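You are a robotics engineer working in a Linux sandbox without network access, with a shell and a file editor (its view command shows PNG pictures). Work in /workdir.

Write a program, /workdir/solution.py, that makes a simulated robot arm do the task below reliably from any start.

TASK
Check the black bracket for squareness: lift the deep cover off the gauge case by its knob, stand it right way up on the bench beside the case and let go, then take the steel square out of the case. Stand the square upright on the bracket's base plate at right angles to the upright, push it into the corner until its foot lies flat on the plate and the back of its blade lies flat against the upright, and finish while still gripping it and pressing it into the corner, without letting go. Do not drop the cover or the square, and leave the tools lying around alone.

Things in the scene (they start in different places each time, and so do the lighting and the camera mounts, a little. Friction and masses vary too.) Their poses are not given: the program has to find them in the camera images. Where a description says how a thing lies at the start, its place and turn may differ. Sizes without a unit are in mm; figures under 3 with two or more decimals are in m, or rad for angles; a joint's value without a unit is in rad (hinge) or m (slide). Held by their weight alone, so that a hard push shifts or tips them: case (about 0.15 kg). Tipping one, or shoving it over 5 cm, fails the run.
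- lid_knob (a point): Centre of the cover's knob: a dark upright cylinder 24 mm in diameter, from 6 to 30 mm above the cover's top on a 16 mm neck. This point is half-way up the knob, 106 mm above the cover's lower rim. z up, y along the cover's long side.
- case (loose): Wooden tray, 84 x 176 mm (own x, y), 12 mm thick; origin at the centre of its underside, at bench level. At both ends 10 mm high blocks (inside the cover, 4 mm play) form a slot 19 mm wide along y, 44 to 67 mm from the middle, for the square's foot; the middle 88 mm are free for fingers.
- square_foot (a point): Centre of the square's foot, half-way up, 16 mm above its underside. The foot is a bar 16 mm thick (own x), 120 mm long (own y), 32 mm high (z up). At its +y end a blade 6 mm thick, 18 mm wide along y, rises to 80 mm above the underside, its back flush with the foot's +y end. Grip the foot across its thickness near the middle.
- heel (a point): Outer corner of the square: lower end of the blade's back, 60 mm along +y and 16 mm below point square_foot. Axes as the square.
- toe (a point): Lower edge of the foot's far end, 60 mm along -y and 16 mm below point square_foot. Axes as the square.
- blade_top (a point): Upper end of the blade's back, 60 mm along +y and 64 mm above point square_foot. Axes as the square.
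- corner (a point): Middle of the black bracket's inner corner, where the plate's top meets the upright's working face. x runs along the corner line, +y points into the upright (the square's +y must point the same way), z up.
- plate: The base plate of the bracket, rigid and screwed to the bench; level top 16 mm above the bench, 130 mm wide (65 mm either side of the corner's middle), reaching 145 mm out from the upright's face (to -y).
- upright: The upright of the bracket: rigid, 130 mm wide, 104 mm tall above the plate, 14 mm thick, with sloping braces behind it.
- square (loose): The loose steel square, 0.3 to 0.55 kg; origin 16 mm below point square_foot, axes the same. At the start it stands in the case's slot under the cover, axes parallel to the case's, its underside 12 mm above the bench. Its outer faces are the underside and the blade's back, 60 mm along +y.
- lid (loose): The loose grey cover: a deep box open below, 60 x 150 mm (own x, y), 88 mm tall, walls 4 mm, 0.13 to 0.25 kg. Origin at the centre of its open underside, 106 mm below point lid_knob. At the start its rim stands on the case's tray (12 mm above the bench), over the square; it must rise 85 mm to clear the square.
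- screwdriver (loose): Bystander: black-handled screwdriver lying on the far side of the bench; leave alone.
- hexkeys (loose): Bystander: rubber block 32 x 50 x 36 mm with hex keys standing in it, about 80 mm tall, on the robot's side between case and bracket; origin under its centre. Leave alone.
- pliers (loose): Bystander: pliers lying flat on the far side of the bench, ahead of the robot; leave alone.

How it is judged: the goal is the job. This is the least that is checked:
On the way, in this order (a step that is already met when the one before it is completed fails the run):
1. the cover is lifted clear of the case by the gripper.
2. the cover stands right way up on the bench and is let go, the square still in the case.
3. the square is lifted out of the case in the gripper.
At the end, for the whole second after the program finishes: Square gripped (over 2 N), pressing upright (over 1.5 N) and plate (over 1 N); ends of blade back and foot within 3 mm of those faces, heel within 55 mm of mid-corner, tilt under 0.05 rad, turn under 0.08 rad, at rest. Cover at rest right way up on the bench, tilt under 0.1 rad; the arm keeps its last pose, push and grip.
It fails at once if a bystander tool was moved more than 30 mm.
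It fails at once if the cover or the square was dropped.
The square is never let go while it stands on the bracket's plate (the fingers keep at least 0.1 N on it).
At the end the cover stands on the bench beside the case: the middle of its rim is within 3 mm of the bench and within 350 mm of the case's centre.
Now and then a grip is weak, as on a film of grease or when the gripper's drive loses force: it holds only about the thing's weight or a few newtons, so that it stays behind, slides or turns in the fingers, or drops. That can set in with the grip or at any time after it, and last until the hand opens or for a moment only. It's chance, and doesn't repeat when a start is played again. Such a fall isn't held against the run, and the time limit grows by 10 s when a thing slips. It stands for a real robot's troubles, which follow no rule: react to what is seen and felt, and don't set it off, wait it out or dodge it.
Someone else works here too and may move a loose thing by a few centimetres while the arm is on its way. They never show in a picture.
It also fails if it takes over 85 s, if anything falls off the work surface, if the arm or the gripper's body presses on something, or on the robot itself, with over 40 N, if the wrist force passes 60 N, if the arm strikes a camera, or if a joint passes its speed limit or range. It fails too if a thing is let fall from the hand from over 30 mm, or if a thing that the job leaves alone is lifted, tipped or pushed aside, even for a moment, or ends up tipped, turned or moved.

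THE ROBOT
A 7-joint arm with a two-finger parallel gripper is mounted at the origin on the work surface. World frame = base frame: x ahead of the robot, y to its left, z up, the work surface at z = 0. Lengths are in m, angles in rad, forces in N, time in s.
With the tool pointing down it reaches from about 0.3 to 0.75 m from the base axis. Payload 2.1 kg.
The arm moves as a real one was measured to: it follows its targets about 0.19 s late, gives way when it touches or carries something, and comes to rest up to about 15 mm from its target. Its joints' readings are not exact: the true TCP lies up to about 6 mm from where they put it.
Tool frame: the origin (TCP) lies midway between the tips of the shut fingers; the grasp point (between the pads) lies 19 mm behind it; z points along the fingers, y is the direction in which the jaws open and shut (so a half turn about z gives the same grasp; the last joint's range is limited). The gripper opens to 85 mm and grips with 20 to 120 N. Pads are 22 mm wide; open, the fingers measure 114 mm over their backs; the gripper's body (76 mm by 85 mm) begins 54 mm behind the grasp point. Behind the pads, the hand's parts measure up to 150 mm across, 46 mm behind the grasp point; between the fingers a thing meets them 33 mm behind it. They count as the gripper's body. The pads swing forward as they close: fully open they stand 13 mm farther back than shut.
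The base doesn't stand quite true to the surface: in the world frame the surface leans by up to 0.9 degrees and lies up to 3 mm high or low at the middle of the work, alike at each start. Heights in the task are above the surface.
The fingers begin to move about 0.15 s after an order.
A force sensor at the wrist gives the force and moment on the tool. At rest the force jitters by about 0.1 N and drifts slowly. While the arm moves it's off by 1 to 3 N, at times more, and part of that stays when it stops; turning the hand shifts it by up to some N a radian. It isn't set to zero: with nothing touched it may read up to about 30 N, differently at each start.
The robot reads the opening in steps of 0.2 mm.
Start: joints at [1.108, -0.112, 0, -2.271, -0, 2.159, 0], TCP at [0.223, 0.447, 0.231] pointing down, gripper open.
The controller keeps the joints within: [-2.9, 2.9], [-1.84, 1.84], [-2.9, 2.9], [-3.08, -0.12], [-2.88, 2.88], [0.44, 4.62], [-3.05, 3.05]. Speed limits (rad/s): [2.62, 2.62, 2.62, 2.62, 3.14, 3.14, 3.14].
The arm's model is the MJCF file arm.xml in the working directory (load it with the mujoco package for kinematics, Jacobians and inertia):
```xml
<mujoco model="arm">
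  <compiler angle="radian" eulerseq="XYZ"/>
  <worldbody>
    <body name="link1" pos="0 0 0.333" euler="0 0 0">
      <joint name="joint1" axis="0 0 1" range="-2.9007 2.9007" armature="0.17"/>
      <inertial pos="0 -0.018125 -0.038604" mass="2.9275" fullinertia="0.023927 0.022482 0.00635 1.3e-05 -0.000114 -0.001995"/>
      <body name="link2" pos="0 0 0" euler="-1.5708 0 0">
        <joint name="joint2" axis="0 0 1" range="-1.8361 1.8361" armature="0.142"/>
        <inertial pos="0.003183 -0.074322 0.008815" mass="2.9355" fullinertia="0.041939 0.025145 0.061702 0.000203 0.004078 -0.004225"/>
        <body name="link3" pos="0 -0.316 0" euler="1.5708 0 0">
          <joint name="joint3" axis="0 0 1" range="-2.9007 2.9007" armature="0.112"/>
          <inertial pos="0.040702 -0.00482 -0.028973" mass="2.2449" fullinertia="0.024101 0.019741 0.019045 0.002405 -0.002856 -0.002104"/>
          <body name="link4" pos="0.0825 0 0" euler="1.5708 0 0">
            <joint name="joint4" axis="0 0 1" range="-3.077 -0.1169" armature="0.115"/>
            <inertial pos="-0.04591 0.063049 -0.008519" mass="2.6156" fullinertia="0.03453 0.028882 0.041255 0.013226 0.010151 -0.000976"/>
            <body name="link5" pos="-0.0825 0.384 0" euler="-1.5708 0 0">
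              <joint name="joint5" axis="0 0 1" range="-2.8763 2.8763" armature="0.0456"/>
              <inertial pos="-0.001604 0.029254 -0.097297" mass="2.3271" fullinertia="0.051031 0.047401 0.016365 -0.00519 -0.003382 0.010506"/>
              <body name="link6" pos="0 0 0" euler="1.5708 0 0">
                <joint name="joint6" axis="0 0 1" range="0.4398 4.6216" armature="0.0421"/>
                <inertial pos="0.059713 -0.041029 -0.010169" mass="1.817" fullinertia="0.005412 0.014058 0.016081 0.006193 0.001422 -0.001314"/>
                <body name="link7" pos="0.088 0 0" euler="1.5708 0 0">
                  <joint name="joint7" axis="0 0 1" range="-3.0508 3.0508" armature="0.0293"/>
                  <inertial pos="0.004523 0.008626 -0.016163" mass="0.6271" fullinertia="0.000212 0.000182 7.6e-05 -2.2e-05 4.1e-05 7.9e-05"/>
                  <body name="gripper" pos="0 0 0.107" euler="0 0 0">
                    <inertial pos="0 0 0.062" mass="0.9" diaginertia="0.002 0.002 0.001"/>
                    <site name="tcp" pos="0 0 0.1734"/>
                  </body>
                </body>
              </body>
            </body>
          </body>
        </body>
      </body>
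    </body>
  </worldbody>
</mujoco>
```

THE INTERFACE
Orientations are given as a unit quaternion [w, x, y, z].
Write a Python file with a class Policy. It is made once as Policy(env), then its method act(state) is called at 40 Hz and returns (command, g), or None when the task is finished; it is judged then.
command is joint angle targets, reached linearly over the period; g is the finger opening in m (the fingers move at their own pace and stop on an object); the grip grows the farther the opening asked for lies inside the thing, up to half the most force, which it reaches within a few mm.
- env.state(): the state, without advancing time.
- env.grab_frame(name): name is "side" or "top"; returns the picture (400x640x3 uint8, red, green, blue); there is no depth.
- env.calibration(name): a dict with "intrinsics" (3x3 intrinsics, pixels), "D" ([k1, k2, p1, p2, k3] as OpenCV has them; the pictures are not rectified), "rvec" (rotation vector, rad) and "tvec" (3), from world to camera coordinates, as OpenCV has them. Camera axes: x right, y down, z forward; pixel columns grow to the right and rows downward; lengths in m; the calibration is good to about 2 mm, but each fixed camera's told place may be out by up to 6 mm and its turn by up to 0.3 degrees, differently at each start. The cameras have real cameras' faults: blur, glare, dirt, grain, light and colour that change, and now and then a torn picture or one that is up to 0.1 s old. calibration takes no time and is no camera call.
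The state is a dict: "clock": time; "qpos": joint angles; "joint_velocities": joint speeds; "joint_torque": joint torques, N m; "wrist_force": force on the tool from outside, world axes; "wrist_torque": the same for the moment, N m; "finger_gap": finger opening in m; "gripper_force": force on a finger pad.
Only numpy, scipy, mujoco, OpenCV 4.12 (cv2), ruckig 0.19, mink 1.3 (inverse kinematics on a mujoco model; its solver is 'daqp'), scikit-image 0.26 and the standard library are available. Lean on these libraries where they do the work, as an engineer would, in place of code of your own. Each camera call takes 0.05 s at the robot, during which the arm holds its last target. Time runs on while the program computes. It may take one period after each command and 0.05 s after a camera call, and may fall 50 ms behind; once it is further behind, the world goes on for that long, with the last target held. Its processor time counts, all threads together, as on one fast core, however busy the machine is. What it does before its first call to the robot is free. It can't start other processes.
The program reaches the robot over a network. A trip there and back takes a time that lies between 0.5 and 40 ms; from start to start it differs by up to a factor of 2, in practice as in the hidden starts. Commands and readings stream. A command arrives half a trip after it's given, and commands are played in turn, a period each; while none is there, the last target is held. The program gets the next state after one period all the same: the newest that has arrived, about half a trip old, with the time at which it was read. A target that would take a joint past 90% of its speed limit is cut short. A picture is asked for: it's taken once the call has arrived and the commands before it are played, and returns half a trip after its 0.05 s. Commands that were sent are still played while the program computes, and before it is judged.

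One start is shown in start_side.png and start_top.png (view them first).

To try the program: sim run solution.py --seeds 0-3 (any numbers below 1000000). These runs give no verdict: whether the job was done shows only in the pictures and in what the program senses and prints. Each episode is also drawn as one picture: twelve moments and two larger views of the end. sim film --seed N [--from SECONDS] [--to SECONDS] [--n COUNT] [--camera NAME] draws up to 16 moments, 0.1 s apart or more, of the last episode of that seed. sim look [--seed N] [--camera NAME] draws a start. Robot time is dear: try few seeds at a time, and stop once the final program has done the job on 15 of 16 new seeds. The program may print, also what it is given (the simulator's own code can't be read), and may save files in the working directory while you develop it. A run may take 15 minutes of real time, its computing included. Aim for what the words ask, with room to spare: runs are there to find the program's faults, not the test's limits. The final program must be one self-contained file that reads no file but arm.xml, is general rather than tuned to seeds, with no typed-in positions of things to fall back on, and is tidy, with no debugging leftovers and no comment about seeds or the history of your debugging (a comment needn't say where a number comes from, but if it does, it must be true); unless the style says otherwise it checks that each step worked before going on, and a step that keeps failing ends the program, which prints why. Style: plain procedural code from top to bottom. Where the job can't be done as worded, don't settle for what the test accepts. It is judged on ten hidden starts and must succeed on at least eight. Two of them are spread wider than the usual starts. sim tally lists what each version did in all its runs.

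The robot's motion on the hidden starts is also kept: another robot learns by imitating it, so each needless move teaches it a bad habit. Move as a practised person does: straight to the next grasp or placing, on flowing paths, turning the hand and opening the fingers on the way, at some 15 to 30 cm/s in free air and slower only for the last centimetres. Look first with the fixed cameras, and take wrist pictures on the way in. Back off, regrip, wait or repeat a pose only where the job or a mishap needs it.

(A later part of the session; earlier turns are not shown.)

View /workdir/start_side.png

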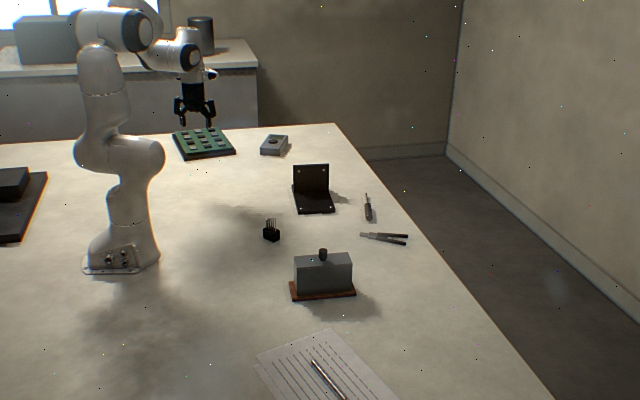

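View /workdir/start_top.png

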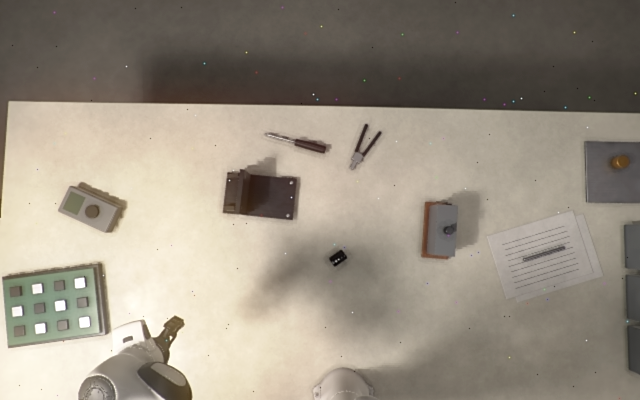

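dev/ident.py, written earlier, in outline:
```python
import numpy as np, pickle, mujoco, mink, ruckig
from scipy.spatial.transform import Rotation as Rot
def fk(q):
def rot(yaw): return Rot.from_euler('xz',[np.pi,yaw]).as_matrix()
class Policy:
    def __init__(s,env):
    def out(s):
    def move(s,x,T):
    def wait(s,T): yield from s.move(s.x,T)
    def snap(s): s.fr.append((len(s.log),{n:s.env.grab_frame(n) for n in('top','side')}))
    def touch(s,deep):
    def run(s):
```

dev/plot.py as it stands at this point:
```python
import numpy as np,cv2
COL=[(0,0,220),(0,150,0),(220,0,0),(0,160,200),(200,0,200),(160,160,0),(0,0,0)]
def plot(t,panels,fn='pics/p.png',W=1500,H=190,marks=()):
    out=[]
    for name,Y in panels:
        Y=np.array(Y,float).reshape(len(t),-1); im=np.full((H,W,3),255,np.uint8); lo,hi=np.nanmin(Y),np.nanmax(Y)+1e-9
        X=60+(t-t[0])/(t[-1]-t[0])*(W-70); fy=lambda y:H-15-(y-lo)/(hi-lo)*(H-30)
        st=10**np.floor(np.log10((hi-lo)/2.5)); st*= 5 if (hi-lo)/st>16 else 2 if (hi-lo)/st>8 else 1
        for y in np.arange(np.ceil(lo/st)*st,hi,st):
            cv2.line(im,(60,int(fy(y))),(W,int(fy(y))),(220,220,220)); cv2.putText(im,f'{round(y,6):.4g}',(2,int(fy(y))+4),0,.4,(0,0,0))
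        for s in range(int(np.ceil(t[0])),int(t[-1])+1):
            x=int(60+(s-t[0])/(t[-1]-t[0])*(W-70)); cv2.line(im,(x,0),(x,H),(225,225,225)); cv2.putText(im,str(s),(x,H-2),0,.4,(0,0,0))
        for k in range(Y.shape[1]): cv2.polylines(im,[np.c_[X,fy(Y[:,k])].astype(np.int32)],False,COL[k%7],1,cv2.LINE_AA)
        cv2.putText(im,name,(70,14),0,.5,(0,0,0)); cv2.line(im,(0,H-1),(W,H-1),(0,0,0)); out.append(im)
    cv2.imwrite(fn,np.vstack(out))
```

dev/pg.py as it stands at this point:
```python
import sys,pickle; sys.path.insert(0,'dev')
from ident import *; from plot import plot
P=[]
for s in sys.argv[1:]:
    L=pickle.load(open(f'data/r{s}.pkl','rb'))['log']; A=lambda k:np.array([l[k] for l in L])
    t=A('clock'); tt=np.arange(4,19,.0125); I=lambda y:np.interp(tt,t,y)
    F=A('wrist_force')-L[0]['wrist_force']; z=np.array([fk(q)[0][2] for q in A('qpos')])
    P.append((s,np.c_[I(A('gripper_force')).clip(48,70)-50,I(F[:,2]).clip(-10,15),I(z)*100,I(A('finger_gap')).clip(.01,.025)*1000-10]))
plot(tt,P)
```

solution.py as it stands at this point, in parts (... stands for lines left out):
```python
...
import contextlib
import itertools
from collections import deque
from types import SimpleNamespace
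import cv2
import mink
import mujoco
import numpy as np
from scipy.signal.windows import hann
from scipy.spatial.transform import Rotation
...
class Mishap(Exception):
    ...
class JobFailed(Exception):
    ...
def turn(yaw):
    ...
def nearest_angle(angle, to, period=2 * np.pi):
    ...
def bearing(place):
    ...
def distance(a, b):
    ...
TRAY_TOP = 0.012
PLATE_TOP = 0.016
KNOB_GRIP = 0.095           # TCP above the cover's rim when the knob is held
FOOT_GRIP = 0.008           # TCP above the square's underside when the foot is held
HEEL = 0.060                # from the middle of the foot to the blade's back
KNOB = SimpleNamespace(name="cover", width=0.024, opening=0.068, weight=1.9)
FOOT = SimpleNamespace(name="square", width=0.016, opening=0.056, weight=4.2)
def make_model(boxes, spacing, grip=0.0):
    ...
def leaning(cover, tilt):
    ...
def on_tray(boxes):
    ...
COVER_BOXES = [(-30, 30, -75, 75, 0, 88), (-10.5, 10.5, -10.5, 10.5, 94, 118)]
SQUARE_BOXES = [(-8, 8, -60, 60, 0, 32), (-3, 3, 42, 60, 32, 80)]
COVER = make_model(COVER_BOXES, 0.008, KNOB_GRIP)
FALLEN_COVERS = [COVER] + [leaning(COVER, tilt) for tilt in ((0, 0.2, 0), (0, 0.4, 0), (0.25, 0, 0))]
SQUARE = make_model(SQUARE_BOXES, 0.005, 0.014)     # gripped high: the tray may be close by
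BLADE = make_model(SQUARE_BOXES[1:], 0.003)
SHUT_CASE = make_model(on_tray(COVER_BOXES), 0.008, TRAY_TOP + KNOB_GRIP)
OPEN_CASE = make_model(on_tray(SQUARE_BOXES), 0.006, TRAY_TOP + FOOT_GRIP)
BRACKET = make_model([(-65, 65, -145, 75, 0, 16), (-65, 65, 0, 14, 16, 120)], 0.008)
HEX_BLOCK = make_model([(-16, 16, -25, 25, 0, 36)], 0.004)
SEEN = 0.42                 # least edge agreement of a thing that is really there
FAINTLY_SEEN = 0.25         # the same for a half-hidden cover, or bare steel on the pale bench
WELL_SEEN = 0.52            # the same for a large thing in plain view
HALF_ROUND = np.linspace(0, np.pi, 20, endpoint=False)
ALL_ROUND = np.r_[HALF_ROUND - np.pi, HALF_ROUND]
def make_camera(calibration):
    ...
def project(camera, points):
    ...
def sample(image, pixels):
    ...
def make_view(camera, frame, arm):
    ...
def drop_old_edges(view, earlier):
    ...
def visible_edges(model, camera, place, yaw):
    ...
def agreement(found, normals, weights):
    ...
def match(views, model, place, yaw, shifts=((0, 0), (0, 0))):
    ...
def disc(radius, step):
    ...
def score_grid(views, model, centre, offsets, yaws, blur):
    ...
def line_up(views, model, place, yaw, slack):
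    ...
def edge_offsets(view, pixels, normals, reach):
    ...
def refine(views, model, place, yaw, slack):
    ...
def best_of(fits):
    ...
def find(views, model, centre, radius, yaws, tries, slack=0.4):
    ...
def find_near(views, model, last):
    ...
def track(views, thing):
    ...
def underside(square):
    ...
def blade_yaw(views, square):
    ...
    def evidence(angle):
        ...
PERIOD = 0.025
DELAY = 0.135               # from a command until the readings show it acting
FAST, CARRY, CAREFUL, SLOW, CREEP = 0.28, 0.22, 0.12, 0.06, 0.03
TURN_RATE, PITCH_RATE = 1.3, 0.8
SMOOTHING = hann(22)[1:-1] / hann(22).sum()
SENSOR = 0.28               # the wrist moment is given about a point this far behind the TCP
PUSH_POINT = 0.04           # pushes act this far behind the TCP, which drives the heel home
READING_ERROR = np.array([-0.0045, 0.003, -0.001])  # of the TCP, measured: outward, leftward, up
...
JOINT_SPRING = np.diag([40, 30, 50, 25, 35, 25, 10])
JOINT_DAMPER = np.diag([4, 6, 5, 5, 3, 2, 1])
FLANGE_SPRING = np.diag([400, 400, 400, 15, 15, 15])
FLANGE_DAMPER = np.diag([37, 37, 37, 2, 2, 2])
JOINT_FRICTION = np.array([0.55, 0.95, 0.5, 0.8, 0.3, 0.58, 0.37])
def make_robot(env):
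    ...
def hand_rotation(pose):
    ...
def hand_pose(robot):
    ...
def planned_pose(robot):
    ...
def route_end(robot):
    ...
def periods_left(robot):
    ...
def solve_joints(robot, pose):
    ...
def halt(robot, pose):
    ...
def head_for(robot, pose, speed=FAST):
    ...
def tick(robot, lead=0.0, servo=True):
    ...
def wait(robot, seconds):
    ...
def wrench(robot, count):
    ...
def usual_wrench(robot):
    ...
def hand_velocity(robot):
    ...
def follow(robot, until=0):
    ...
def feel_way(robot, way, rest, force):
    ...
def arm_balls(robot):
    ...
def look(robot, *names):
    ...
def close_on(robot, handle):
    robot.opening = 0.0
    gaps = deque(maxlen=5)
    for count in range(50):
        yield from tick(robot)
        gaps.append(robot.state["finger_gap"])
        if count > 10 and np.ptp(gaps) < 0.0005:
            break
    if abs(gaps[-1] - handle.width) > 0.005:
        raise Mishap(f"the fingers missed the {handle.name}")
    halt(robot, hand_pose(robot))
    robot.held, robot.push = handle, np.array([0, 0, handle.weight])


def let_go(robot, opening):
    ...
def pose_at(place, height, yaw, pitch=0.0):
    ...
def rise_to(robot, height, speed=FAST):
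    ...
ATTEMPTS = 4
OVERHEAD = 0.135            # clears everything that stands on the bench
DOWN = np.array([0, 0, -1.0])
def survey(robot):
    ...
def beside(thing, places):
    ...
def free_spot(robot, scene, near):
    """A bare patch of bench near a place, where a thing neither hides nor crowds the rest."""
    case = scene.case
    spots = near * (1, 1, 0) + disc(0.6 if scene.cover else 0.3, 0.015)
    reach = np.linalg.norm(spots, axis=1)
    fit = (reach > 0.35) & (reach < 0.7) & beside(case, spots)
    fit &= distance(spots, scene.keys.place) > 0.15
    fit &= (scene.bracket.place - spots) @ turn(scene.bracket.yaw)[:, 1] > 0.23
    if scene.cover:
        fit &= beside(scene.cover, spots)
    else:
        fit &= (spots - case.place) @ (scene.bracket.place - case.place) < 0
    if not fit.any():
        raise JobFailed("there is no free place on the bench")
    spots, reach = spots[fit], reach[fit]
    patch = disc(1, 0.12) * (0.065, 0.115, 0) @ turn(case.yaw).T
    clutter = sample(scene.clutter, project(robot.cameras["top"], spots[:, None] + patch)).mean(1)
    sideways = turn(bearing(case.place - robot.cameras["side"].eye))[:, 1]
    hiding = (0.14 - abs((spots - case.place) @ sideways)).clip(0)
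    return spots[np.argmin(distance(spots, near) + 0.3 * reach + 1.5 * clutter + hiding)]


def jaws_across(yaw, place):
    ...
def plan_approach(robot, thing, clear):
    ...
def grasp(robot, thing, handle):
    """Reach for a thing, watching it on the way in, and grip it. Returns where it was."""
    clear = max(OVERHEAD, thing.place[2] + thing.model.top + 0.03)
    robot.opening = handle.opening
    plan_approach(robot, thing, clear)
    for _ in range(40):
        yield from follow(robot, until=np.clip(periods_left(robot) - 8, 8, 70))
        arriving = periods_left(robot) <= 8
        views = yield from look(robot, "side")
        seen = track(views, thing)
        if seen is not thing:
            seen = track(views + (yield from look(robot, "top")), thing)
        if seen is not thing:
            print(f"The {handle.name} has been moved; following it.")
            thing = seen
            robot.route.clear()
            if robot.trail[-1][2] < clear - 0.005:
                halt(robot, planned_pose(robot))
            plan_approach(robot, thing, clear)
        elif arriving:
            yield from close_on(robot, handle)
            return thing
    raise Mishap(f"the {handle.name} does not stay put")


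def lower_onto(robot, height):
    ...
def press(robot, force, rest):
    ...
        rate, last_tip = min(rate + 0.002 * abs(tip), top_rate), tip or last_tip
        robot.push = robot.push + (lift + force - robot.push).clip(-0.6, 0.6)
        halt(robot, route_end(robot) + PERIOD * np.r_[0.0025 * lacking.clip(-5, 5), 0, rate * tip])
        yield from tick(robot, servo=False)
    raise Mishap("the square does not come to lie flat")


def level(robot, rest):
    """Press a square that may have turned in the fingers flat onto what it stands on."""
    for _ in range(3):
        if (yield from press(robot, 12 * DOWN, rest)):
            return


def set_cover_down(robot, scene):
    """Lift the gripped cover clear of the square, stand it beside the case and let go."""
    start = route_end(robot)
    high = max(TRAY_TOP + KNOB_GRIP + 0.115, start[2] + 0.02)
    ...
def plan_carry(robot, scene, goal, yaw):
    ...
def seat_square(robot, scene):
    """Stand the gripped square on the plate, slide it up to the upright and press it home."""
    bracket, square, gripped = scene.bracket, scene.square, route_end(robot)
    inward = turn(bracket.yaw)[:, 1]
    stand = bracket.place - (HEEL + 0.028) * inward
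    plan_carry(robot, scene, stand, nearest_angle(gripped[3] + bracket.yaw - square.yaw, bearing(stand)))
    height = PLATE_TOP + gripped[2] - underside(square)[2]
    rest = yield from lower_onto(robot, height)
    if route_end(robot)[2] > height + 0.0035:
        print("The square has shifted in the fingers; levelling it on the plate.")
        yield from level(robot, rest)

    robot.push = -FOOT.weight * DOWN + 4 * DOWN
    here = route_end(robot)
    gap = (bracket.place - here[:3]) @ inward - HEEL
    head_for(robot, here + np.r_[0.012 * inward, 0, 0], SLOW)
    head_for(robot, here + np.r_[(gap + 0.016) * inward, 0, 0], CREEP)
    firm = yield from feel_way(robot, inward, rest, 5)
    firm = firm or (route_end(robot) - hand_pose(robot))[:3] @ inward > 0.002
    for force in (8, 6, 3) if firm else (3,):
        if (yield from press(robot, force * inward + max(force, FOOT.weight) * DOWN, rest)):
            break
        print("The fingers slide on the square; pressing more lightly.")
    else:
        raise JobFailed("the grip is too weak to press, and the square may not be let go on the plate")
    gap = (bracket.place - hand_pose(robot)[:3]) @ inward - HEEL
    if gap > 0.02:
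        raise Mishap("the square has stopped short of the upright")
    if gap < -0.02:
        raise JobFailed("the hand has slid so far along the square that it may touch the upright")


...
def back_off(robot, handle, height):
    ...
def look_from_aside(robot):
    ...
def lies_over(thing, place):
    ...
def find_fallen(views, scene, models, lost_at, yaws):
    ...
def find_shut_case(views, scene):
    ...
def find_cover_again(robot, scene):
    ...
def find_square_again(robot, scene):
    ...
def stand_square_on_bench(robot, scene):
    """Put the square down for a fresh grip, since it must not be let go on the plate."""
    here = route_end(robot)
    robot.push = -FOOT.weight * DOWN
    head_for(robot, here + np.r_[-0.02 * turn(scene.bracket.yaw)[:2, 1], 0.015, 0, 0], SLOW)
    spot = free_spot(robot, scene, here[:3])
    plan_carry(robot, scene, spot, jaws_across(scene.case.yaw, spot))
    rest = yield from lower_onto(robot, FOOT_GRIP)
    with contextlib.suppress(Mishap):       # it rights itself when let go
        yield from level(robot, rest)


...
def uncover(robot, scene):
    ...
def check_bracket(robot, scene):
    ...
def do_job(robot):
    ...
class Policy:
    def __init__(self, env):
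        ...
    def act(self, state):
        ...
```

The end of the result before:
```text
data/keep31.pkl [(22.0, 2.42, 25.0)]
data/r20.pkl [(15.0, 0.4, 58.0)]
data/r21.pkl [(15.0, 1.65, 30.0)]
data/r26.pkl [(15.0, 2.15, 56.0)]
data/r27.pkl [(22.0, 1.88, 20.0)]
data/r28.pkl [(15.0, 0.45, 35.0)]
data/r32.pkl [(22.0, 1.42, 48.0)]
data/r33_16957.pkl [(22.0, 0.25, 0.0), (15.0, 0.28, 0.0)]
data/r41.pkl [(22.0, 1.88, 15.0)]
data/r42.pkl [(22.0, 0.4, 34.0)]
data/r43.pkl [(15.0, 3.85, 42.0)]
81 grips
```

```bash
cd /workdir; cat > dev/pg.py <<'E'
import sys,pickle; sys.path.insert(0,'dev')
from ident import *; from plot import plot
P=[]
for s in sys.argv[1:]:
    s,t0=s.split(':'); t0=float(t0)
    L=pickle.load(open(f'data/{s}.pkl','rb'))['log']; A=lambda k:np.array([l[k] for l in L])
    t=A('clock')-t0; tt=np.arange(0,6,.0125); I=lambda y:np.interp(tt,t,y)
    F=A('wrist_force')-L[0]['wrist_force']; z=np.array([fk(q)[0][2] for q in A('qpos')])
    P.append((s,np.c_[I(A('gripper_force'))/5,I(F[:,2]).clip(-10,15),I(z)*100,I(A('finger_gap')).clip(.01,.025)*1000-10,I(F[:,1]).clip(-12,12)]))
plot(tt,P)
E
python dev/pg.py r43:9.7 r41:3.5 r27:3.8 keep31:3.8 r32:3.8 r42:3.8
```

View /workdir/pics/p.png

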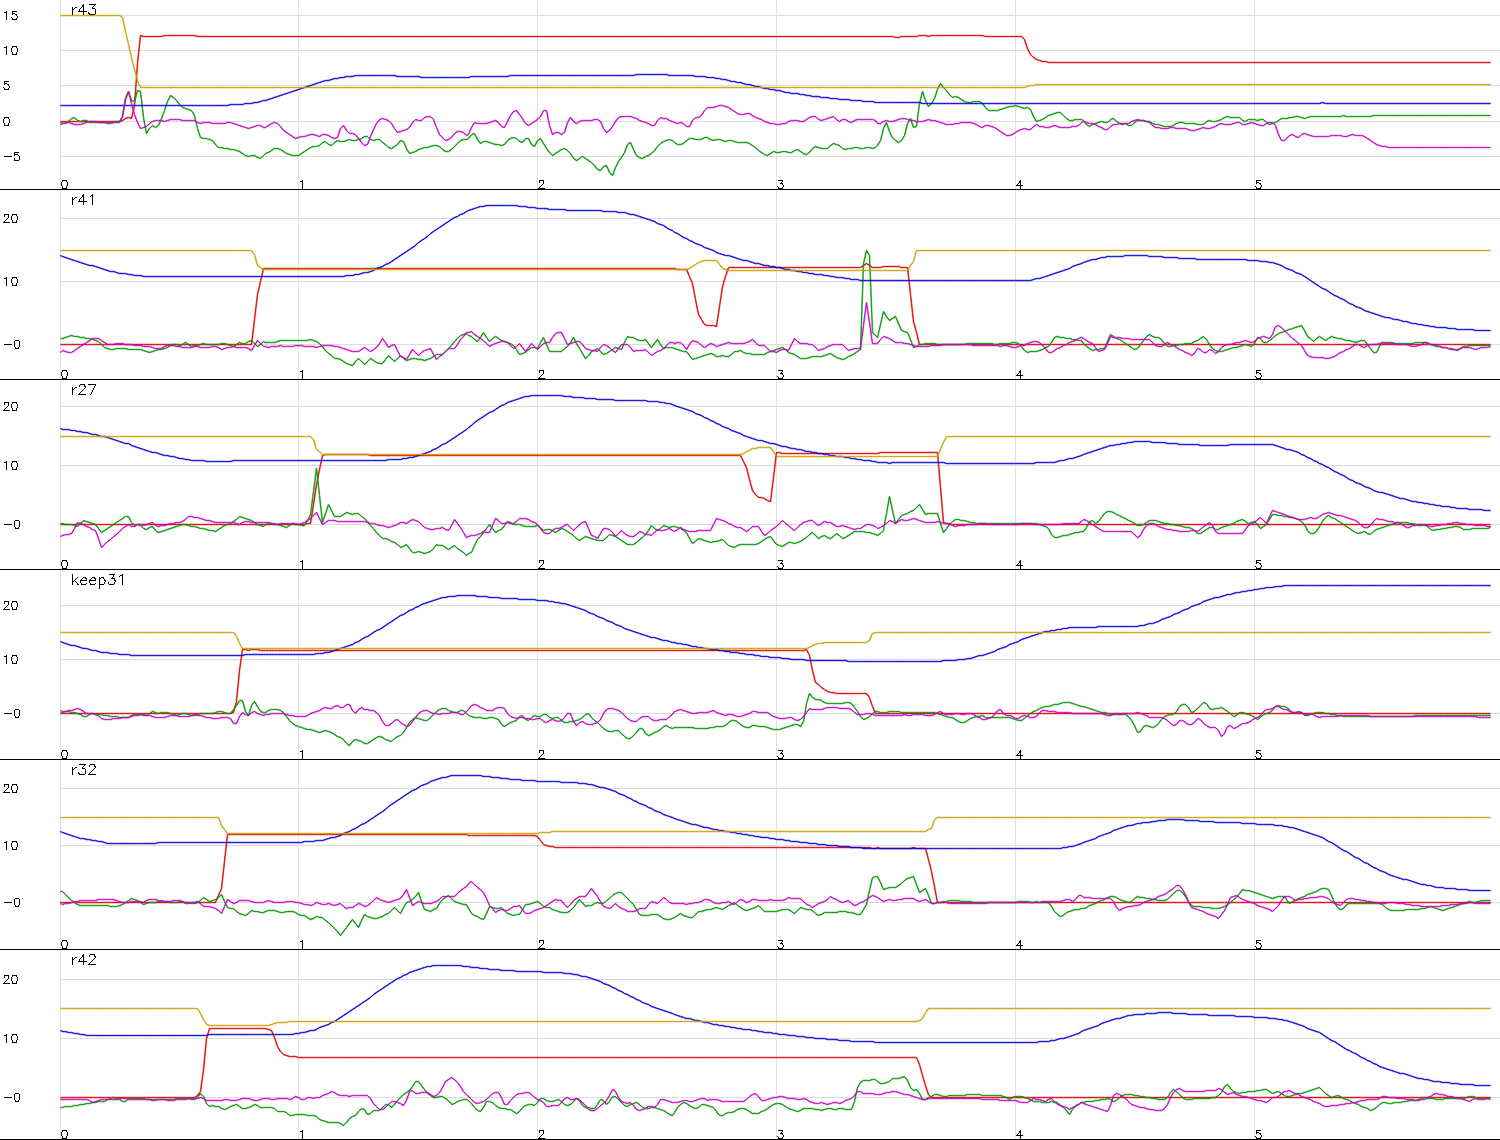

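```bash
cd /workdir; export OPENBLAS_NUM_THREADS=1; python - <<'E'
s=open('solution.py').read()
def rep(a,b,n=1):
    global s
    assert s.count(a)==n,(a,s.count(a)); s=s.replace(a,b)
rep('''def level(robot, rest):
    """Press a square that may have turned in the fingers flat onto what it stands on."""
    for _ in range(3):
        if (yield from press(robot, 12 * DOWN, rest)):
            return
''','''def level(robot, height, rest):
    """Press a square flat onto what it stands on; sliding fingers stop with the TCP at this height."""
    for _ in range(5):
        if (yield from press(robot, 12 * DOWN, rest)) or route_end(robot)[2] < height + 0.003:
            return
''')
rep("        yield from level(robot, rest)\n\n    robot.push","        yield from level(robot, height, rest)\n\n    robot.push")
rep("yield from level(robot, rest)","yield from level(robot, FOOT_GRIP, rest)")
rep('''    fit &= (scene.bracket.place - spots) @ turn(scene.bracket.yaw)[:, 1] > 0.23
    if scene.cover:
        fit &= beside(scene.cover, spots)
    else:
        fit &= (spots - case.place) @ (scene.bracket.place - case.place) < 0
''','''    if scene.cover:         # for the square: clear of the cover, and out beyond the plate's end
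        fit &= beside(scene.cover, spots) & ((bracket.place - spots) @ turn(bracket.yaw)[:, 1] > 0.23)
    else:                   # for the cover: out of the square's way to the bracket
        fit &= (spots - case.place) @ (bracket.place - case.place) < 0
''')
rep("    case = scene.case\n    spots","    case, bracket = scene.case, scene.bracket\n    spots")
rep('''    for count in range(50):
        yield from tick(robot)
        gaps.append(robot.state["finger_gap"])
        if count > 10 and np.ptp(gaps) < 0.0005:''','''    for _ in range(60):
        yield from tick(robot)
        gaps.append(robot.state["finger_gap"])
        if len(gaps) == gaps.maxlen and gaps[-1] < handle.opening - 0.005 and np.ptp(gaps) < 0.0005:''')
rep("np.clip(periods_left(robot) - 8, 8, 70)","np.clip(periods_left(robot) - 10, 8, 64)")
open('solution.py','w').write(s)
E
cat -n solution.py; awk 'length>104' solution.py
```

```text
     1	"""Uncover a steel square and press it into the corner of a bracket.
     2	
     3	Things are found by fitting box models to the edges in the two fixed cameras.
     4	Every function that takes robot time is a generator that yields one command per
     5	period; do_job, near the bottom, is the job from start to finish.
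     6	A hand pose is [x, y, z, yaw, pitch] of the TCP; pitch is about the jaws' axis.
     7	"""
     8	import contextlib
     9	import itertools
    10	from collections import deque
    11	from types import SimpleNamespace
    12	
    13	import cv2
    14	import mink
    15	import mujoco
    16	import numpy as np
    17	from scipy.signal.windows import hann
    18	from scipy.spatial.transform import Rotation
    19	
    20	cv2.setNumThreads(1)
    21	
    22	
    23	class Mishap(Exception):
    24	    """A step went wrong and may be tried again."""
    25	
    26	
    27	class JobFailed(Exception):
    28	    """The job cannot go on."""
    29	
    30	
    31	def turn(yaw):
    32	    c, s = np.cos(yaw), np.sin(yaw)
    33	    return np.array([[c, -s, 0], [s, c, 0], [0, 0, 1]])
    34	
    35	
    36	def nearest_angle(angle, to, period=2 * np.pi):
    37	    return angle + period * np.round((to - angle) / period)
    38	
    39	
    40	def bearing(place):
    41	    return np.arctan2(place[1], place[0])
    42	
    43	
    44	def distance(a, b):
    45	    """Distance along the bench."""
    46	    return np.linalg.norm(a[..., :2] - b[..., :2], axis=-1)
    47	
    48	
    49	# ---------------------------------------------------------------- the things
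    50	
    51	TRAY_TOP = 0.012
    52	PLATE_TOP = 0.016
    53	KNOB_GRIP = 0.095           # TCP above the cover's rim when the knob is held
    54	FOOT_GRIP = 0.008           # TCP above the square's underside when the foot is held
    55	HEEL = 0.060                # from the middle of the foot to the blade's back
    56	KNOB = SimpleNamespace(name="cover", width=0.024, opening=0.068, weight=1.9)
    57	FOOT = SimpleNamespace(name="square", width=0.016, opening=0.056, weight=4.2)
    58	
    59	
    60	def make_model(boxes, spacing, grip=0.0):
    61	    """Points along the edges of boxes given as (x0, x1, y0, y1, z0, z1) in mm.
    62	
    63	    grip is the TCP's height over the model's origin for picking the thing up.
    64	    """
    65	    boxes = np.reshape(boxes, (-1, 3, 2)) / 1000
    66	    points, tangents = [], []
    67	    for box, axis in itertools.product(boxes, range(3)):
    68	        count = max(1, round(np.ptp(box[axis]) / spacing))
    69	        spans = list(box)
    70	        spans[axis] = box[axis, 0] + np.ptp(box[axis]) * (np.arange(count) + 0.5) / count
    71	        points += itertools.product(*spans)
    72	        tangents += [np.eye(3)[axis]] * (4 * count)
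    73	    return SimpleNamespace(boxes=boxes, points=np.array(points), tangents=np.array(tangents),
    74	                           top=boxes[:, 2, 1].max(), grip=grip, lean=np.eye(3))
    75	
    76	
    77	def leaning(cover, tilt):
    78	    """A cover's model tilted by a rotation vector; its origin stays under the knob, at ground level."""
    79	    lean = Rotation.from_rotvec(tilt).as_matrix()
    80	    knob = lean @ (0, 0, cover.grip)
    81	    ground = (cover.points @ lean.T)[:, 2].min()
    82	    origin = lean.T @ (knob[0], knob[1], ground)
    83	    return SimpleNamespace(boxes=cover.boxes - origin[:, None], points=cover.points - origin,
    84	                           tangents=cover.tangents, top=cover.top - ground,
    85	                           grip=knob[2] - ground + 0.004, lean=lean)
    86	
    87	
    88	def on_tray(boxes):
    89	    return [(-42, 42, -88, 88, 0, 12)] + [np.add(box, (0, 0, 0, 0, 12, 12)) for box in boxes]
    90	
    91	
    92	COVER_BOXES = [(-30, 30, -75, 75, 0, 88), (-10.5, 10.5, -10.5, 10.5, 94, 118)]
    93	SQUARE_BOXES = [(-8, 8, -60, 60, 0, 32), (-3, 3, 42, 60, 32, 80)]
    94	COVER = make_model(COVER_BOXES, 0.008, KNOB_GRIP)
    95	FALLEN_COVERS = [COVER] + [leaning(COVER, tilt) for tilt in ((0, 0.2, 0), (0, 0.4, 0), (0.25, 0, 0))]
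    96	SQUARE = make_model(SQUARE_BOXES, 0.005, 0.014)     # gripped high: the tray may be close by
    97	BLADE = make_model(SQUARE_BOXES[1:], 0.003)
    98	SHUT_CASE = make_model(on_tray(COVER_BOXES), 0.008, TRAY_TOP + KNOB_GRIP)
    99	OPEN_CASE = make_model(on_tray(SQUARE_BOXES), 0.006, TRAY_TOP + FOOT_GRIP)
   100	BRACKET = make_model([(-65, 65, -145, 75, 0, 16), (-65, 65, 0, 14, 16, 120)], 0.008)
   101	HEX_BLOCK = make_model([(-16, 16, -25, 25, 0, 36)], 0.004)
   102	
   103	
   104	# -------------------------------------------------------------------- seeing
   105	
   106	SEEN = 0.42                 # least edge agreement of a thing that is really there
   107	FAINTLY_SEEN = 0.25         # the same for a half-hidden cover, or bare steel on the pale bench
   108	WELL_SEEN = 0.52            # the same for a large thing in plain view
   109	HALF_ROUND = np.linspace(0, np.pi, 20, endpoint=False)
   110	ALL_ROUND = np.r_[HALF_ROUND - np.pi, HALF_ROUND]
   111	
   112	
   113	def make_camera(calibration):
   114	    matrix = np.array(calibration["intrinsics"])
   115	    rotation = cv2.Rodrigues(np.array(calibration["rvec"]))[0]
   116	    offset = np.array(calibration["tvec"])
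   117	    maps = cv2.initUndistortRectifyMap(matrix, np.array(calibration["D"]), None, matrix,
   118	                                       (640, 400), cv2.CV_32FC1)
   119	    return SimpleNamespace(linear=matrix @ rotation, offset=matrix @ offset, maps=maps,
   120	                           eye=-rotation.T @ offset, focal=matrix[0, 0])
   121	
   122	
   123	def project(camera, points):
   124	    rays = points @ camera.linear.T + camera.offset
   125	    return rays[..., :2] / rays[..., 2:]
   126	
   127	
   128	def sample(image, pixels):
   129	    return cv2.remap(image, pixels.astype(np.float32), None, cv2.INTER_LINEAR)
   130	
   131	
   132	def make_view(camera, frame, arm):
   133	    """Edge maps of a picture, blank where the arm (a chain of balls) is in the way.
   134	
   135	    tensor is the colour structure tensor; field is the edges' direction as a
   136	    doubled-angle vector, of length near 1 on any clear edge.
   137	    """
   138	    image = cv2.remap(frame, *camera.maps, cv2.INTER_LINEAR, borderMode=cv2.BORDER_REPLICATE)
   139	    tone = cv2.GaussianBlur(np.sqrt(image.astype(np.float32) + 8), (0, 0), 0.6)
   140	    gx, gy = cv2.Sobel(tone, -1, 1, 0, scale=0.125), cv2.Sobel(tone, -1, 0, 1, scale=0.125)
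   141	    xx, yy, xy = (cv2.transform(part, np.ones((1, 3))) for part in (gx * gx, gy * gy, gx * gy))
   142	    floor = 0.04 + 4 * float(np.median((xx + yy)[::4, ::4]))
   143	    clear = np.ones(xx.shape, np.float32)
   144	    for *centre, radius in arm:
   145	        size = camera.focal * radius / np.linalg.norm(centre - camera.eye)
   146	        cv2.circle(clear, project(camera, np.array(centre)).astype(int).tolist(), int(size), 0, -1)
   147	    scale = clear / (xx + yy + floor)
   148	    return SimpleNamespace(camera=camera, tone=tone, clear=clear, floor=floor,
   149	                           tensor=cv2.merge([xx * clear, yy * clear, xy * clear]),
   150	                           field=cv2.merge([(xx - yy) * scale, 2 * xy * scale]))
   151	
   152	
   153	def drop_old_edges(view, earlier):
   154	    """Blank those edges of a view that an earlier view from the same camera has too."""
   155	    alike = (view.field * earlier.field).sum(2, keepdims=True)
   156	    new = 1 - (alike / ((view.field ** 2).sum(2, keepdims=True) + 1e-3)).clip(0, 1)
   157	    view.field, view.tensor = view.field * new, view.tensor * new
   158	
   159	
   160	def visible_edges(model, camera, place, yaw):
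   161	    """The model's unhidden edge points: world place, pixel, normal in the picture, weight."""
   162	    rotation = turn(yaw) @ model.lean
   163	    rays = rotation.T @ (camera.eye - place) - model.points + 1e-9
   164	    near = (model.boxes[:, None, :, 0] + 2e-4 - model.points) / rays
   165	    far = (model.boxes[:, None, :, 1] - 2e-4 - model.points) / rays
   166	    hidden = np.maximum(near, far).min(2) > np.minimum(near, far).max(2).clip(0)
   167	    shown = ~hidden.any(0)
   168	    points = model.points[shown] @ rotation.T + place
   169	    pixels = project(camera, points)
   170	    along = project(camera, points + 1e-3 * model.tangents[shown] @ rotation.T) - pixels
   171	    length = np.linalg.norm(along, axis=1) + 1e-12
   172	    return points, pixels, along[:, ::-1] * (-1, 1) / length[:, None], length / length.max()
   173	
   174	
   175	def agreement(found, normals, weights):
   176	    """Weighted sum of how well samples of a view's field line up with a model's edges."""
   177	    nx, ny = normals.T
   178	    template = np.c_[nx * nx - ny * ny, 2 * nx * ny] * weights[:, None]
   179	    return found.reshape(len(found), -1) @ template.ravel().astype(np.float32)
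   180	
   181	
   182	def match(views, model, place, yaw, shifts=((0, 0), (0, 0))):
   183	    """Mean edge agreement of a model at a pose; edges behind the arm count for little."""
   184	    matched = in_sight = 0
   185	    for view, shift in zip(views, shifts):
   186	        _, pixels, normals, weights = visible_edges(model, view.camera, place, yaw)
   187	        pixels = pixels[None] + shift
   188	        matched += agreement(sample(view.field, pixels), normals, weights)[0]
   189	        in_sight += weights @ sample(view.clear, pixels)[0].clip(0.3)
   190	    return matched / in_sight
   191	
   192	
   193	def disc(radius, step):
   194	    """Level offsets on a grid, within a radius."""
   195	    ticks = step * np.arange(-(radius // step), radius // step + 1)
   196	    offsets = np.array(list(itertools.product(ticks, ticks, [0])))
   197	    return offsets[np.linalg.norm(offsets, axis=1) <= radius]
   198	
   199	
   200	def score_grid(views, model, centre, offsets, yaws, blur):
   201	    """Edge agreement of the model at every yaw (rows) and offset (columns)."""
   202	    scores = np.zeros((len(yaws), len(offsets)))
   203	    for view in views:
   204	        camera = view.camera
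   205	        field = cv2.GaussianBlur(view.field, (0, 0), blur)
   206	        moves = (offsets @ camera.linear.T).astype(np.float32)
   207	        for row, yaw in zip(scores, yaws):
   208	            edges = visible_edges(model, camera, centre, yaw)
   209	            points, _, normals, weights = (part[::3] for part in edges)
   210	            rays = (points @ camera.linear.T + camera.offset).astype(np.float32)
   211	            u, v, depth = (moves[:, None, i] + rays[:, i] for i in range(3))
   212	            found = cv2.remap(field, u / depth, v / depth, cv2.INTER_NEAREST)
   213	            row += agreement(found, normals, weights / weights.sum())
   214	    return scores
   215	
   216	
   217	def line_up(views, model, place, yaw, slack):
   218	    """The yaw near this one, and each picture's shift in pixels, at which the edges match best."""
   219	    trials = disc(1.5 + 2 * slack, 1.0)[:, :2]
   220	    yaws = yaw + np.linspace(-0.08, 0.08, 5)
   221	    scores = np.zeros((len(yaws), len(views), len(trials)))
   222	    for (i, angle), (j, view) in itertools.product(enumerate(yaws), enumerate(views)):
   223	        _, pixels, normals, weights = visible_edges(model, view.camera, place, angle)
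   224	        found = sample(view.field, pixels + trials[:, None])
   225	        scores[i, j] = agreement(found, normals, weights / weights.sum())
   226	    scores -= 1e-4 * (trials ** 2).sum(1)
   227	    best = scores.max(2).sum(1).argmax()
   228	    return yaws[best], trials[scores[best].argmax(1)]
   229	
   230	
   231	def edge_offsets(view, pixels, normals, reach):
   232	    """Distance along each normal to the likeliest edge, and that edge's clarity."""
   233	    steps = np.arange(-reach - 0.5, reach + 0.51, 0.5)
   234	    tensor = sample(view.tensor, pixels[:, None] + steps[:, None] * normals[:, None])
   235	    xx, yy, xy = np.moveaxis(tensor, 2, 0)
   236	    nx, ny = normals[:, :1], normals[:, 1:]
   237	    across = (xx * nx * nx + yy * ny * ny + 2 * xy * nx * ny).clip(0)
   238	    clarity = (2 * across - xx - yy).clip(0) / (xx + yy + view.floor)
   239	    slope = np.sqrt(across)
   240	    peaks = (slope[:, 1:-1] >= slope[:, :-2]) & (slope[:, 1:-1] > slope[:, 2:])
   241	    merit = peaks * clarity[:, 1:-1] * np.exp(-0.5 * (steps[1:-1] / reach) ** 2)
   242	    rows, best = np.arange(len(pixels)), merit.argmax(1)
   243	    a, b, c = (slope[rows, best + i] for i in range(3))
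   244	    fraction = np.clip((a - c) / np.minimum(a - 2 * b + c, -1e-9), -1, 1)
   245	    return steps[best + 1] + 0.25 * fraction, merit[rows, best]
   246	
   247	
   248	def refine(views, model, place, yaw, slack):
   249	    """Robust fit of x, y and yaw; each picture may be off by some `slack` pixels."""
   250	    place = place.copy()
   251	    yaw, shifts = line_up(views, model, place, yaw, slack)
   252	    for reach in (2.5, 2, 1.5, 1.5):
   253	        stiffness = np.diag(np.r_[100, 100, 1, np.full(shifts.size, slack ** -2)])
   254	        pull = np.r_[0, 0, 0, -shifts.ravel() / slack ** 2]
   255	        for i, view in enumerate(views):
   256	            points, pixels, normals, weights = visible_edges(model, view.camera, place, yaw)
   257	            jacobian = np.zeros((len(points), len(pull)))
   258	            for j, way in enumerate((*np.eye(3)[:2], np.cross((0, 0, 1), points - place))):
   259	                moved = project(view.camera, points + 1e-4 * way) - pixels
   260	                jacobian[:, j] = (moved * normals).sum(1) / 1e-4
   261	            jacobian[:, 3 + 2 * i:5 + 2 * i] = normals
   262	            errors, clarity = edge_offsets(view, pixels + shifts[i], normals, reach)
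   263	            trust = 0.2 * weights * clarity / (1 + (2 * errors / reach) ** 2)
   264	            stiffness += jacobian.T @ (trust[:, None] * jacobian)
   265	            pull += jacobian.T @ (trust * errors)
   266	        change = np.linalg.solve(stiffness, pull)
   267	        place[:2] += change[:2]
   268	        yaw += change[2]
   269	        shifts += change[3:].reshape(-1, 2)
   270	    return SimpleNamespace(model=model, place=place, yaw=yaw, shifts=shifts,
   271	                           score=match(views, model, place, yaw, shifts))
   272	
   273	
   274	def best_of(fits):
   275	    return max(fits, key=lambda fit: fit.score)
   276	
   277	
   278	def find(views, model, centre, radius, yaws, tries, slack=0.4):
   279	    """The model's best fit within a radius of a place, at that place's height."""
   280	    step = 0.012 if radius > 0.15 else 0.005
   281	    offsets = disc(radius, step)
   282	    scores = score_grid(views, model, centre, offsets, yaws, blur=170 * step)
   283	    fits = []
   284	    for _ in range(tries):
   285	        i, j = np.unravel_index(scores.argmax(), scores.shape)
< truncated lines 286-656 >
...656	            yield from close_on(robot, handle)
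   657	            return thing
   658	    raise Mishap(f"the {handle.name} does not stay put")
   659	
   660	
   661	def lower_onto(robot, height):
   662	    """Finish the route and go on down until the load stands, with the TCP at about this height.
   663	
   664	    Returns the wrist reading from just before the touch.
   665	    """
   666	    over = route_end(robot)
   667	    head_for(robot, pose_at(over, height + 0.008, *over[3:]), SLOW)
   668	    head_for(robot, pose_at(over, height - 0.025, *over[3:]), CREEP)
   669	    while periods_left(robot) and np.linalg.norm((hand_pose(robot) - over)[:3]) > 0.008:
   670	        yield from follow(robot, until=periods_left(robot) - 1)
   671	    if not (yield from feel_way(robot, DOWN, usual_wrench(robot), 3.5)):
   672	        raise Mishap(f"the {robot.held.name} met nothing to stand on")
   673	    return usual_wrench(robot)
   674	
   675	
   676	def press(robot, force, rest):
   677	    """Press the square on with a force, pivoting the hand until the square lies flat.
   678	
   679	    rest is the free wrist reading. Returns False if the fingers slide on the square.
   680	    """
   681	    lift = -FOOT.weight * DOWN
   682	    tolerance = min(1.5, 0.17 * np.linalg.norm(force))
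   683	    start = hand_pose(robot)
   684	    halt(robot, start)
   685	    steady, last_tip, rate, top_rate = 0, 0, 0.03, 0.11
   686	    for _ in range(300):
   687	        pose = hand_pose(robot)
   688	        if np.linalg.norm((pose - start)[:3]) > 0.004 + 0.11 * abs(pose[4] - start[4]):
   689	            robot.push = lift
   690	            halt(robot, pose)
   691	            yield from wait(robot, 0.4)
   692	            return False
   693	        felt, torque = np.split(rest - wrench(robot, 4), 2)
   694	        _, jaws, fingers = hand_rotation(pose).T
   695	        moment = (torque - np.cross((SENSOR - PUSH_POINT) * fingers, felt)) @ jaws
   696	        tip = np.sign(moment) if abs(moment) > 0.3 else 0
   697	        lacking = robot.push - lift - felt
   698	        lacking -= (lacking @ jaws) * jaws
   699	        still = np.linalg.norm(hand_velocity(robot)[:3]) < 0.002
   700	        pressing = np.allclose(robot.push, lift + force) and np.linalg.norm(lacking) < tolerance
   701	        steady = steady + 1 if still and pressing and not tip else 0
   702	        if steady > 8:
   703	            return True
   704	        if abs(pose[4]) > 0.4:
   705	            break
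   706	        # Pivot ever faster while the square stands on one end, but slowly once it has passed flat.
   707	        if tip * last_tip < 0:
   708	            top_rate = 0.03
   709	        rate, last_tip = min(rate + 0.002 * abs(tip), top_rate), tip or last_tip
   710	        robot.push = robot.push + (lift + force - robot.push).clip(-0.6, 0.6)
   711	        halt(robot, route_end(robot) + PERIOD * np.r_[0.0025 * lacking.clip(-5, 5), 0, rate * tip])
   712	        yield from tick(robot, servo=False)
   713	    raise Mishap("the square does not come to lie flat")
   714	
   715	
   716	def level(robot, height, rest):
   717	    """Press a square flat onto what it stands on; sliding fingers stop with the TCP at this height."""
   718	    for _ in range(5):
   719	        if (yield from press(robot, 12 * DOWN, rest)) or route_end(robot)[2] < height + 0.003:
   720	            return
   721	
   722	
   723	def set_cover_down(robot, scene):
   724	    """Lift the gripped cover clear of the square, stand it beside the case and let go."""
   725	    start = route_end(robot)
   726	    high = max(TRAY_TOP + KNOB_GRIP + 0.115, start[2] + 0.02)
   727	    spot = free_spot(robot, scene, scene.case.place)
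   728	    yaw = nearest_angle(scene.case.yaw + np.pi / 2, start[3], np.pi)
   729	    rise_to(robot, high)
   730	    head_for(robot, pose_at(0.85 * spot + 0.15 * start[:3], high - 0.012, yaw))
   731	    head_for(robot, pose_at(spot, KNOB_GRIP + 0.06, yaw))
   732	    head_for(robot, pose_at(spot, KNOB_GRIP + 0.025, yaw), CAREFUL)
   733	    yield from lower_onto(robot, KNOB_GRIP)
   734	    yield from let_go(robot, FOOT.opening)
   735	    return SimpleNamespace(place=spot, yaw=scene.case.yaw)
   736	
   737	
   738	def plan_carry(robot, scene, goal, yaw):
   739	    """Route the square to over a place: low and curving round the hex keys, or else above them."""
   740	    start = route_end(robot)
   741	    share = np.linspace(0, 1, 9)[:, None]
   742	    line = start + share * (pose_at(goal, 0, yaw, start[4]) - start)
   743	    outward = np.r_[turn(bearing(goal - start[:3]))[:, 1], 0, 0]
   744	    outward *= np.sign(outward @ start)
   745	    path, height = line, OVERHEAD
   746	    for bulge in np.arange(0, 0.16, 0.01) if scene.keys.score > SEEN else ():
   747	        curve = line + bulge * np.sin(np.pi * share) * outward
   748	        if (distance(curve, scene.keys.place).min() > 0.125
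   749	                and distance(curve[1:], scene.cover.place).min() > 0.14):
   750	            path, height = curve, 0.055
   751	            break
   752	    rise_to(robot, FOOT_GRIP + height, CAREFUL)
   753	    for pose in path[1:]:
   754	        head_for(robot, pose_at(pose, FOOT_GRIP + height, *pose[3:]), CARRY)
   755	    head_for(robot, pose_at(goal, FOOT_GRIP + 0.045, yaw, start[4]), CAREFUL)
   756	
   757	
   758	def seat_square(robot, scene):
   759	    """Stand the gripped square on the plate, slide it up to the upright and press it home."""
   760	    bracket, square, gripped = scene.bracket, scene.square, route_end(robot)
   761	    inward = turn(bracket.yaw)[:, 1]
   762	    stand = bracket.place - (HEEL + 0.028) * inward
   763	    plan_carry(robot, scene, stand, nearest_angle(gripped[3] + bracket.yaw - square.yaw, bearing(stand)))
   764	    height = PLATE_TOP + gripped[2] - underside(square)[2]
   765	    rest = yield from lower_onto(robot, height)
   766	    if route_end(robot)[2] > height + 0.0035:
   767	        print("The square has shifted in the fingers; levelling it on the plate.")
   768	        yield from level(robot, height, rest)
   769	
   770	    robot.push = -FOOT.weight * DOWN + 4 * DOWN
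   771	    here = route_end(robot)
   772	    gap = (bracket.place - here[:3]) @ inward - HEEL
   773	    head_for(robot, here + np.r_[0.012 * inward, 0, 0], SLOW)
   774	    head_for(robot, here + np.r_[(gap + 0.016) * inward, 0, 0], CREEP)
   775	    firm = yield from feel_way(robot, inward, rest, 5)
   776	    firm = firm or (route_end(robot) - hand_pose(robot))[:3] @ inward > 0.002
   777	    for force in (8, 6, 3) if firm else (3,):
   778	        if (yield from press(robot, force * inward + max(force, FOOT.weight) * DOWN, rest)):
   779	            break
   780	        print("The fingers slide on the square; pressing more lightly.")
   781	    else:
   782	        raise JobFailed("the grip is too weak to press, and the square may not be let go on the plate")
   783	    gap = (bracket.place - hand_pose(robot)[:3]) @ inward - HEEL
   784	    if gap > 0.02:
   785	        raise Mishap("the square has stopped short of the upright")
   786	    if gap < -0.02:
   787	        raise JobFailed("the hand has slid so far along the square that it may touch the upright")
   788	
   789	
   790	# ------------------------------------------------------------ after a mishap
   791	
   792	def back_off(robot, handle, height):
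   793	    """Open the hand, draw it back along the fingers and up, and let things settle."""
   794	    yield from let_go(robot, handle.opening)
   795	    here = route_end(robot)
   796	    if here[2] < height - 0.04:
   797	        head_for(robot, here - np.r_[0.04 * hand_rotation(here)[:, 2], 0, 0], CARRY)
   798	    rise_to(robot, height, CARRY)
   799	    yield from wait(robot, 0.5)
   800	    yield from follow(robot, until=8)
   801	
   802	
   803	def look_from_aside(robot):
   804	    """Draw the hand up and back, out of the cameras' way, and take both pictures."""
   805	    here = route_end(robot)
   806	    rise_to(robot, 0.2)
   807	    head_for(robot, pose_at(0.32 * here / np.linalg.norm(here[:2]), 0.24, bearing(here)))
   808	    yield from follow(robot)
   809	    return (yield from look(robot, "top", "side"))
   810	
   811	
   812	def lies_over(thing, place):
   813	    """Whether a place lies over the tray or the plate, which is its model's first box."""
   814	    (left, right), (front, back), _ = thing.model.boxes[0]
   815	    x, y, _ = (place - thing.place) @ turn(thing.yaw)
   816	    return left < x < right and front < y < back
   817	
   818	
   819	def find_fallen(views, scene, models, lost_at, yaws):
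   820	    """The best fit of any of the models near where a thing was lost, on whatever is there."""
   821	    fits = [find(views, model, np.r_[lost_at[:2], height], 0.13, yaws, 3)
   822	            for model in models for height in (0, TRAY_TOP)]
   823	    return best_of(fit for fit in fits if fit.place[2] == 0
   824	                   or lies_over(scene.case, fit.place) or lies_over(scene.bracket, fit.place))
   825	
   826	
   827	def find_shut_case(views, scene):
   828	    """The case, if the cover is on it."""
   829	    case = best_of(find_near(views, model, scene.case) for model in (SHUT_CASE, OPEN_CASE))
   830	    return case if case.model is SHUT_CASE and case.score > SEEN else None
   831	
   832	
   833	def find_cover_again(robot, scene):
   834	    lost_at = route_end(robot)
   835	    yield from back_off(robot, KNOB, 0.16)
   836	    cover = find_shut_case((yield from look(robot, "top", "side")), scene)
   837	    if cover is None:
   838	        views = yield from look_from_aside(robot)
   839	        cover = find_fallen(views, scene, FALLEN_COVERS, lost_at, ALL_ROUND)
   840	    if cover.score < SEEN:
   841	        raise JobFailed("the cover is not standing anywhere in sight; it may have tipped over")
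   842	    return cover
   843	
   844	
   845	def find_square_again(robot, scene):
   846	    last, lost_at = scene.square, route_end(robot)
   847	    yield from back_off(robot, FOOT, OVERHEAD)
   848	    if last.model is OPEN_CASE and distance(lost_at, last.place) < 0.12:
   849	        views = yield from look(robot, "top", "side")
   850	        square = find_near(views, OPEN_CASE, last)
   851	        if match(views, SQUARE, underside(square), square.yaw, square.shifts) > SEEN:
   852	            return square
   853	    views = yield from look_from_aside(robot)
   854	    for view, backdrop in zip(views, scene.backdrop):
   855	        drop_old_edges(view, backdrop)
   856	    yaw = last.yaw + lost_at[3] - jaws_across(last.yaw, last.place)
   857	    square = find_fallen(views, scene, [SQUARE], lost_at, yaw + np.linspace(-0.8, 0.8, 17))
   858	    if square.score < FAINTLY_SEEN:
   859	        raise JobFailed("the square is not standing anywhere in sight; it may have tipped over")
   860	    return square
   861	
   862	
   863	def stand_square_on_bench(robot, scene):
   864	    """Put the square down for a fresh grip, since it must not be let go on the plate."""
   865	    here = route_end(robot)
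   866	    robot.push = -FOOT.weight * DOWN
   867	    head_for(robot, here + np.r_[-0.02 * turn(scene.bracket.yaw)[:2, 1], 0.015, 0, 0], SLOW)
   868	    spot = free_spot(robot, scene, here[:3])
   869	    plan_carry(robot, scene, spot, jaws_across(scene.case.yaw, spot))
   870	    rest = yield from lower_onto(robot, FOOT_GRIP)
   871	    with contextlib.suppress(Mishap):       # it rights itself when let go
   872	        yield from level(robot, FOOT_GRIP, rest)
   873	
   874	
   875	# ------------------------------------------------------------------- the job
   876	
   877	def uncover(robot, scene):
   878	    """Get the cover to stand beside the case, and find the square in the open case."""
   879	    cover = scene.case
   880	    for attempt in range(ATTEMPTS):
   881	        try:
   882	            if not robot.held:
   883	                if attempt:
   884	                    cover = yield from find_cover_again(robot, scene)
   885	                if cover.model is not COVER or not beside(scene.case, cover.place):
   886	                    cover = yield from grasp(robot, cover, KNOB)
   887	                if cover.model is SHUT_CASE:
   888	                    scene.case = cover
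   889	            if robot.held:
   890	                cover = yield from set_cover_down(robot, scene)
   891	            rise_to(robot, OVERHEAD)
   892	            views = yield from look(robot, "top", "side")
   893	            cover, case = find_near(views, COVER, cover), find_near(views, OPEN_CASE, scene.case)
   894	            if cover.score < FAINTLY_SEEN or case.score < SEEN:
   895	                raise Mishap("the cover is not to be seen standing beside the open case")
   896	            case.yaw = blade_yaw(views, case)
   897	            scene.cover, scene.case, scene.square, scene.backdrop = cover, case, case, views
   898	            return
   899	        except Mishap as mishap:
   900	            print(f"Mishap at {robot.state['clock']:.1f} s: {mishap}.")
   901	    raise JobFailed("the cover could not be stood beside the case")
   902	
   903	
   904	def check_bracket(robot, scene):
   905	    """Get the square pressed into the bracket's corner."""
   906	    for attempt in range(ATTEMPTS):
   907	        try:
   908	            if robot.held:
   909	                yield from stand_square_on_bench(robot, scene)
   910	            if attempt:
   911	                scene.square = yield from find_square_again(robot, scene)
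   912	            scene.square = yield from grasp(robot, scene.square, FOOT)
   913	            yield from seat_square(robot, scene)
   914	            return
   915	        except Mishap as mishap:
   916	            print(f"Mishap at {robot.state['clock']:.1f} s: {mishap}.")
   917	    raise JobFailed("the square could not be pressed into the corner")
   918	
   919	
   920	def do_job(robot):
   921	    scene = yield from survey(robot)
   922	    yield from uncover(robot, scene)
   923	    yield from check_bracket(robot, scene)
   924	    print("The square is pressed into the corner.")
   925	
   926	
   927	class Policy:
   928	    def __init__(self, env):
   929	        self.job = do_job(make_robot(env))
   930	        self.started = False
   931	
   932	    def act(self, state):
   933	        try:
   934	            command = self.job.send(state if self.started else None)
   935	        except StopIteration:
   936	            return None
   937	        except JobFailed as reason:
   938	            print("Giving up:", reason)
   939	            return None
   940	        self.started = True
   941	        return command
    mujoco.mj_jac(model, data, pusher, None, data.site_xpos[0] - PUSH_POINT * data.site_xmat[0, 2::3], hand)
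    plan_carry(robot, scene, stand, nearest_angle(gripped[3] + bracket.yaw - square.yaw, bearing(stand)))
```

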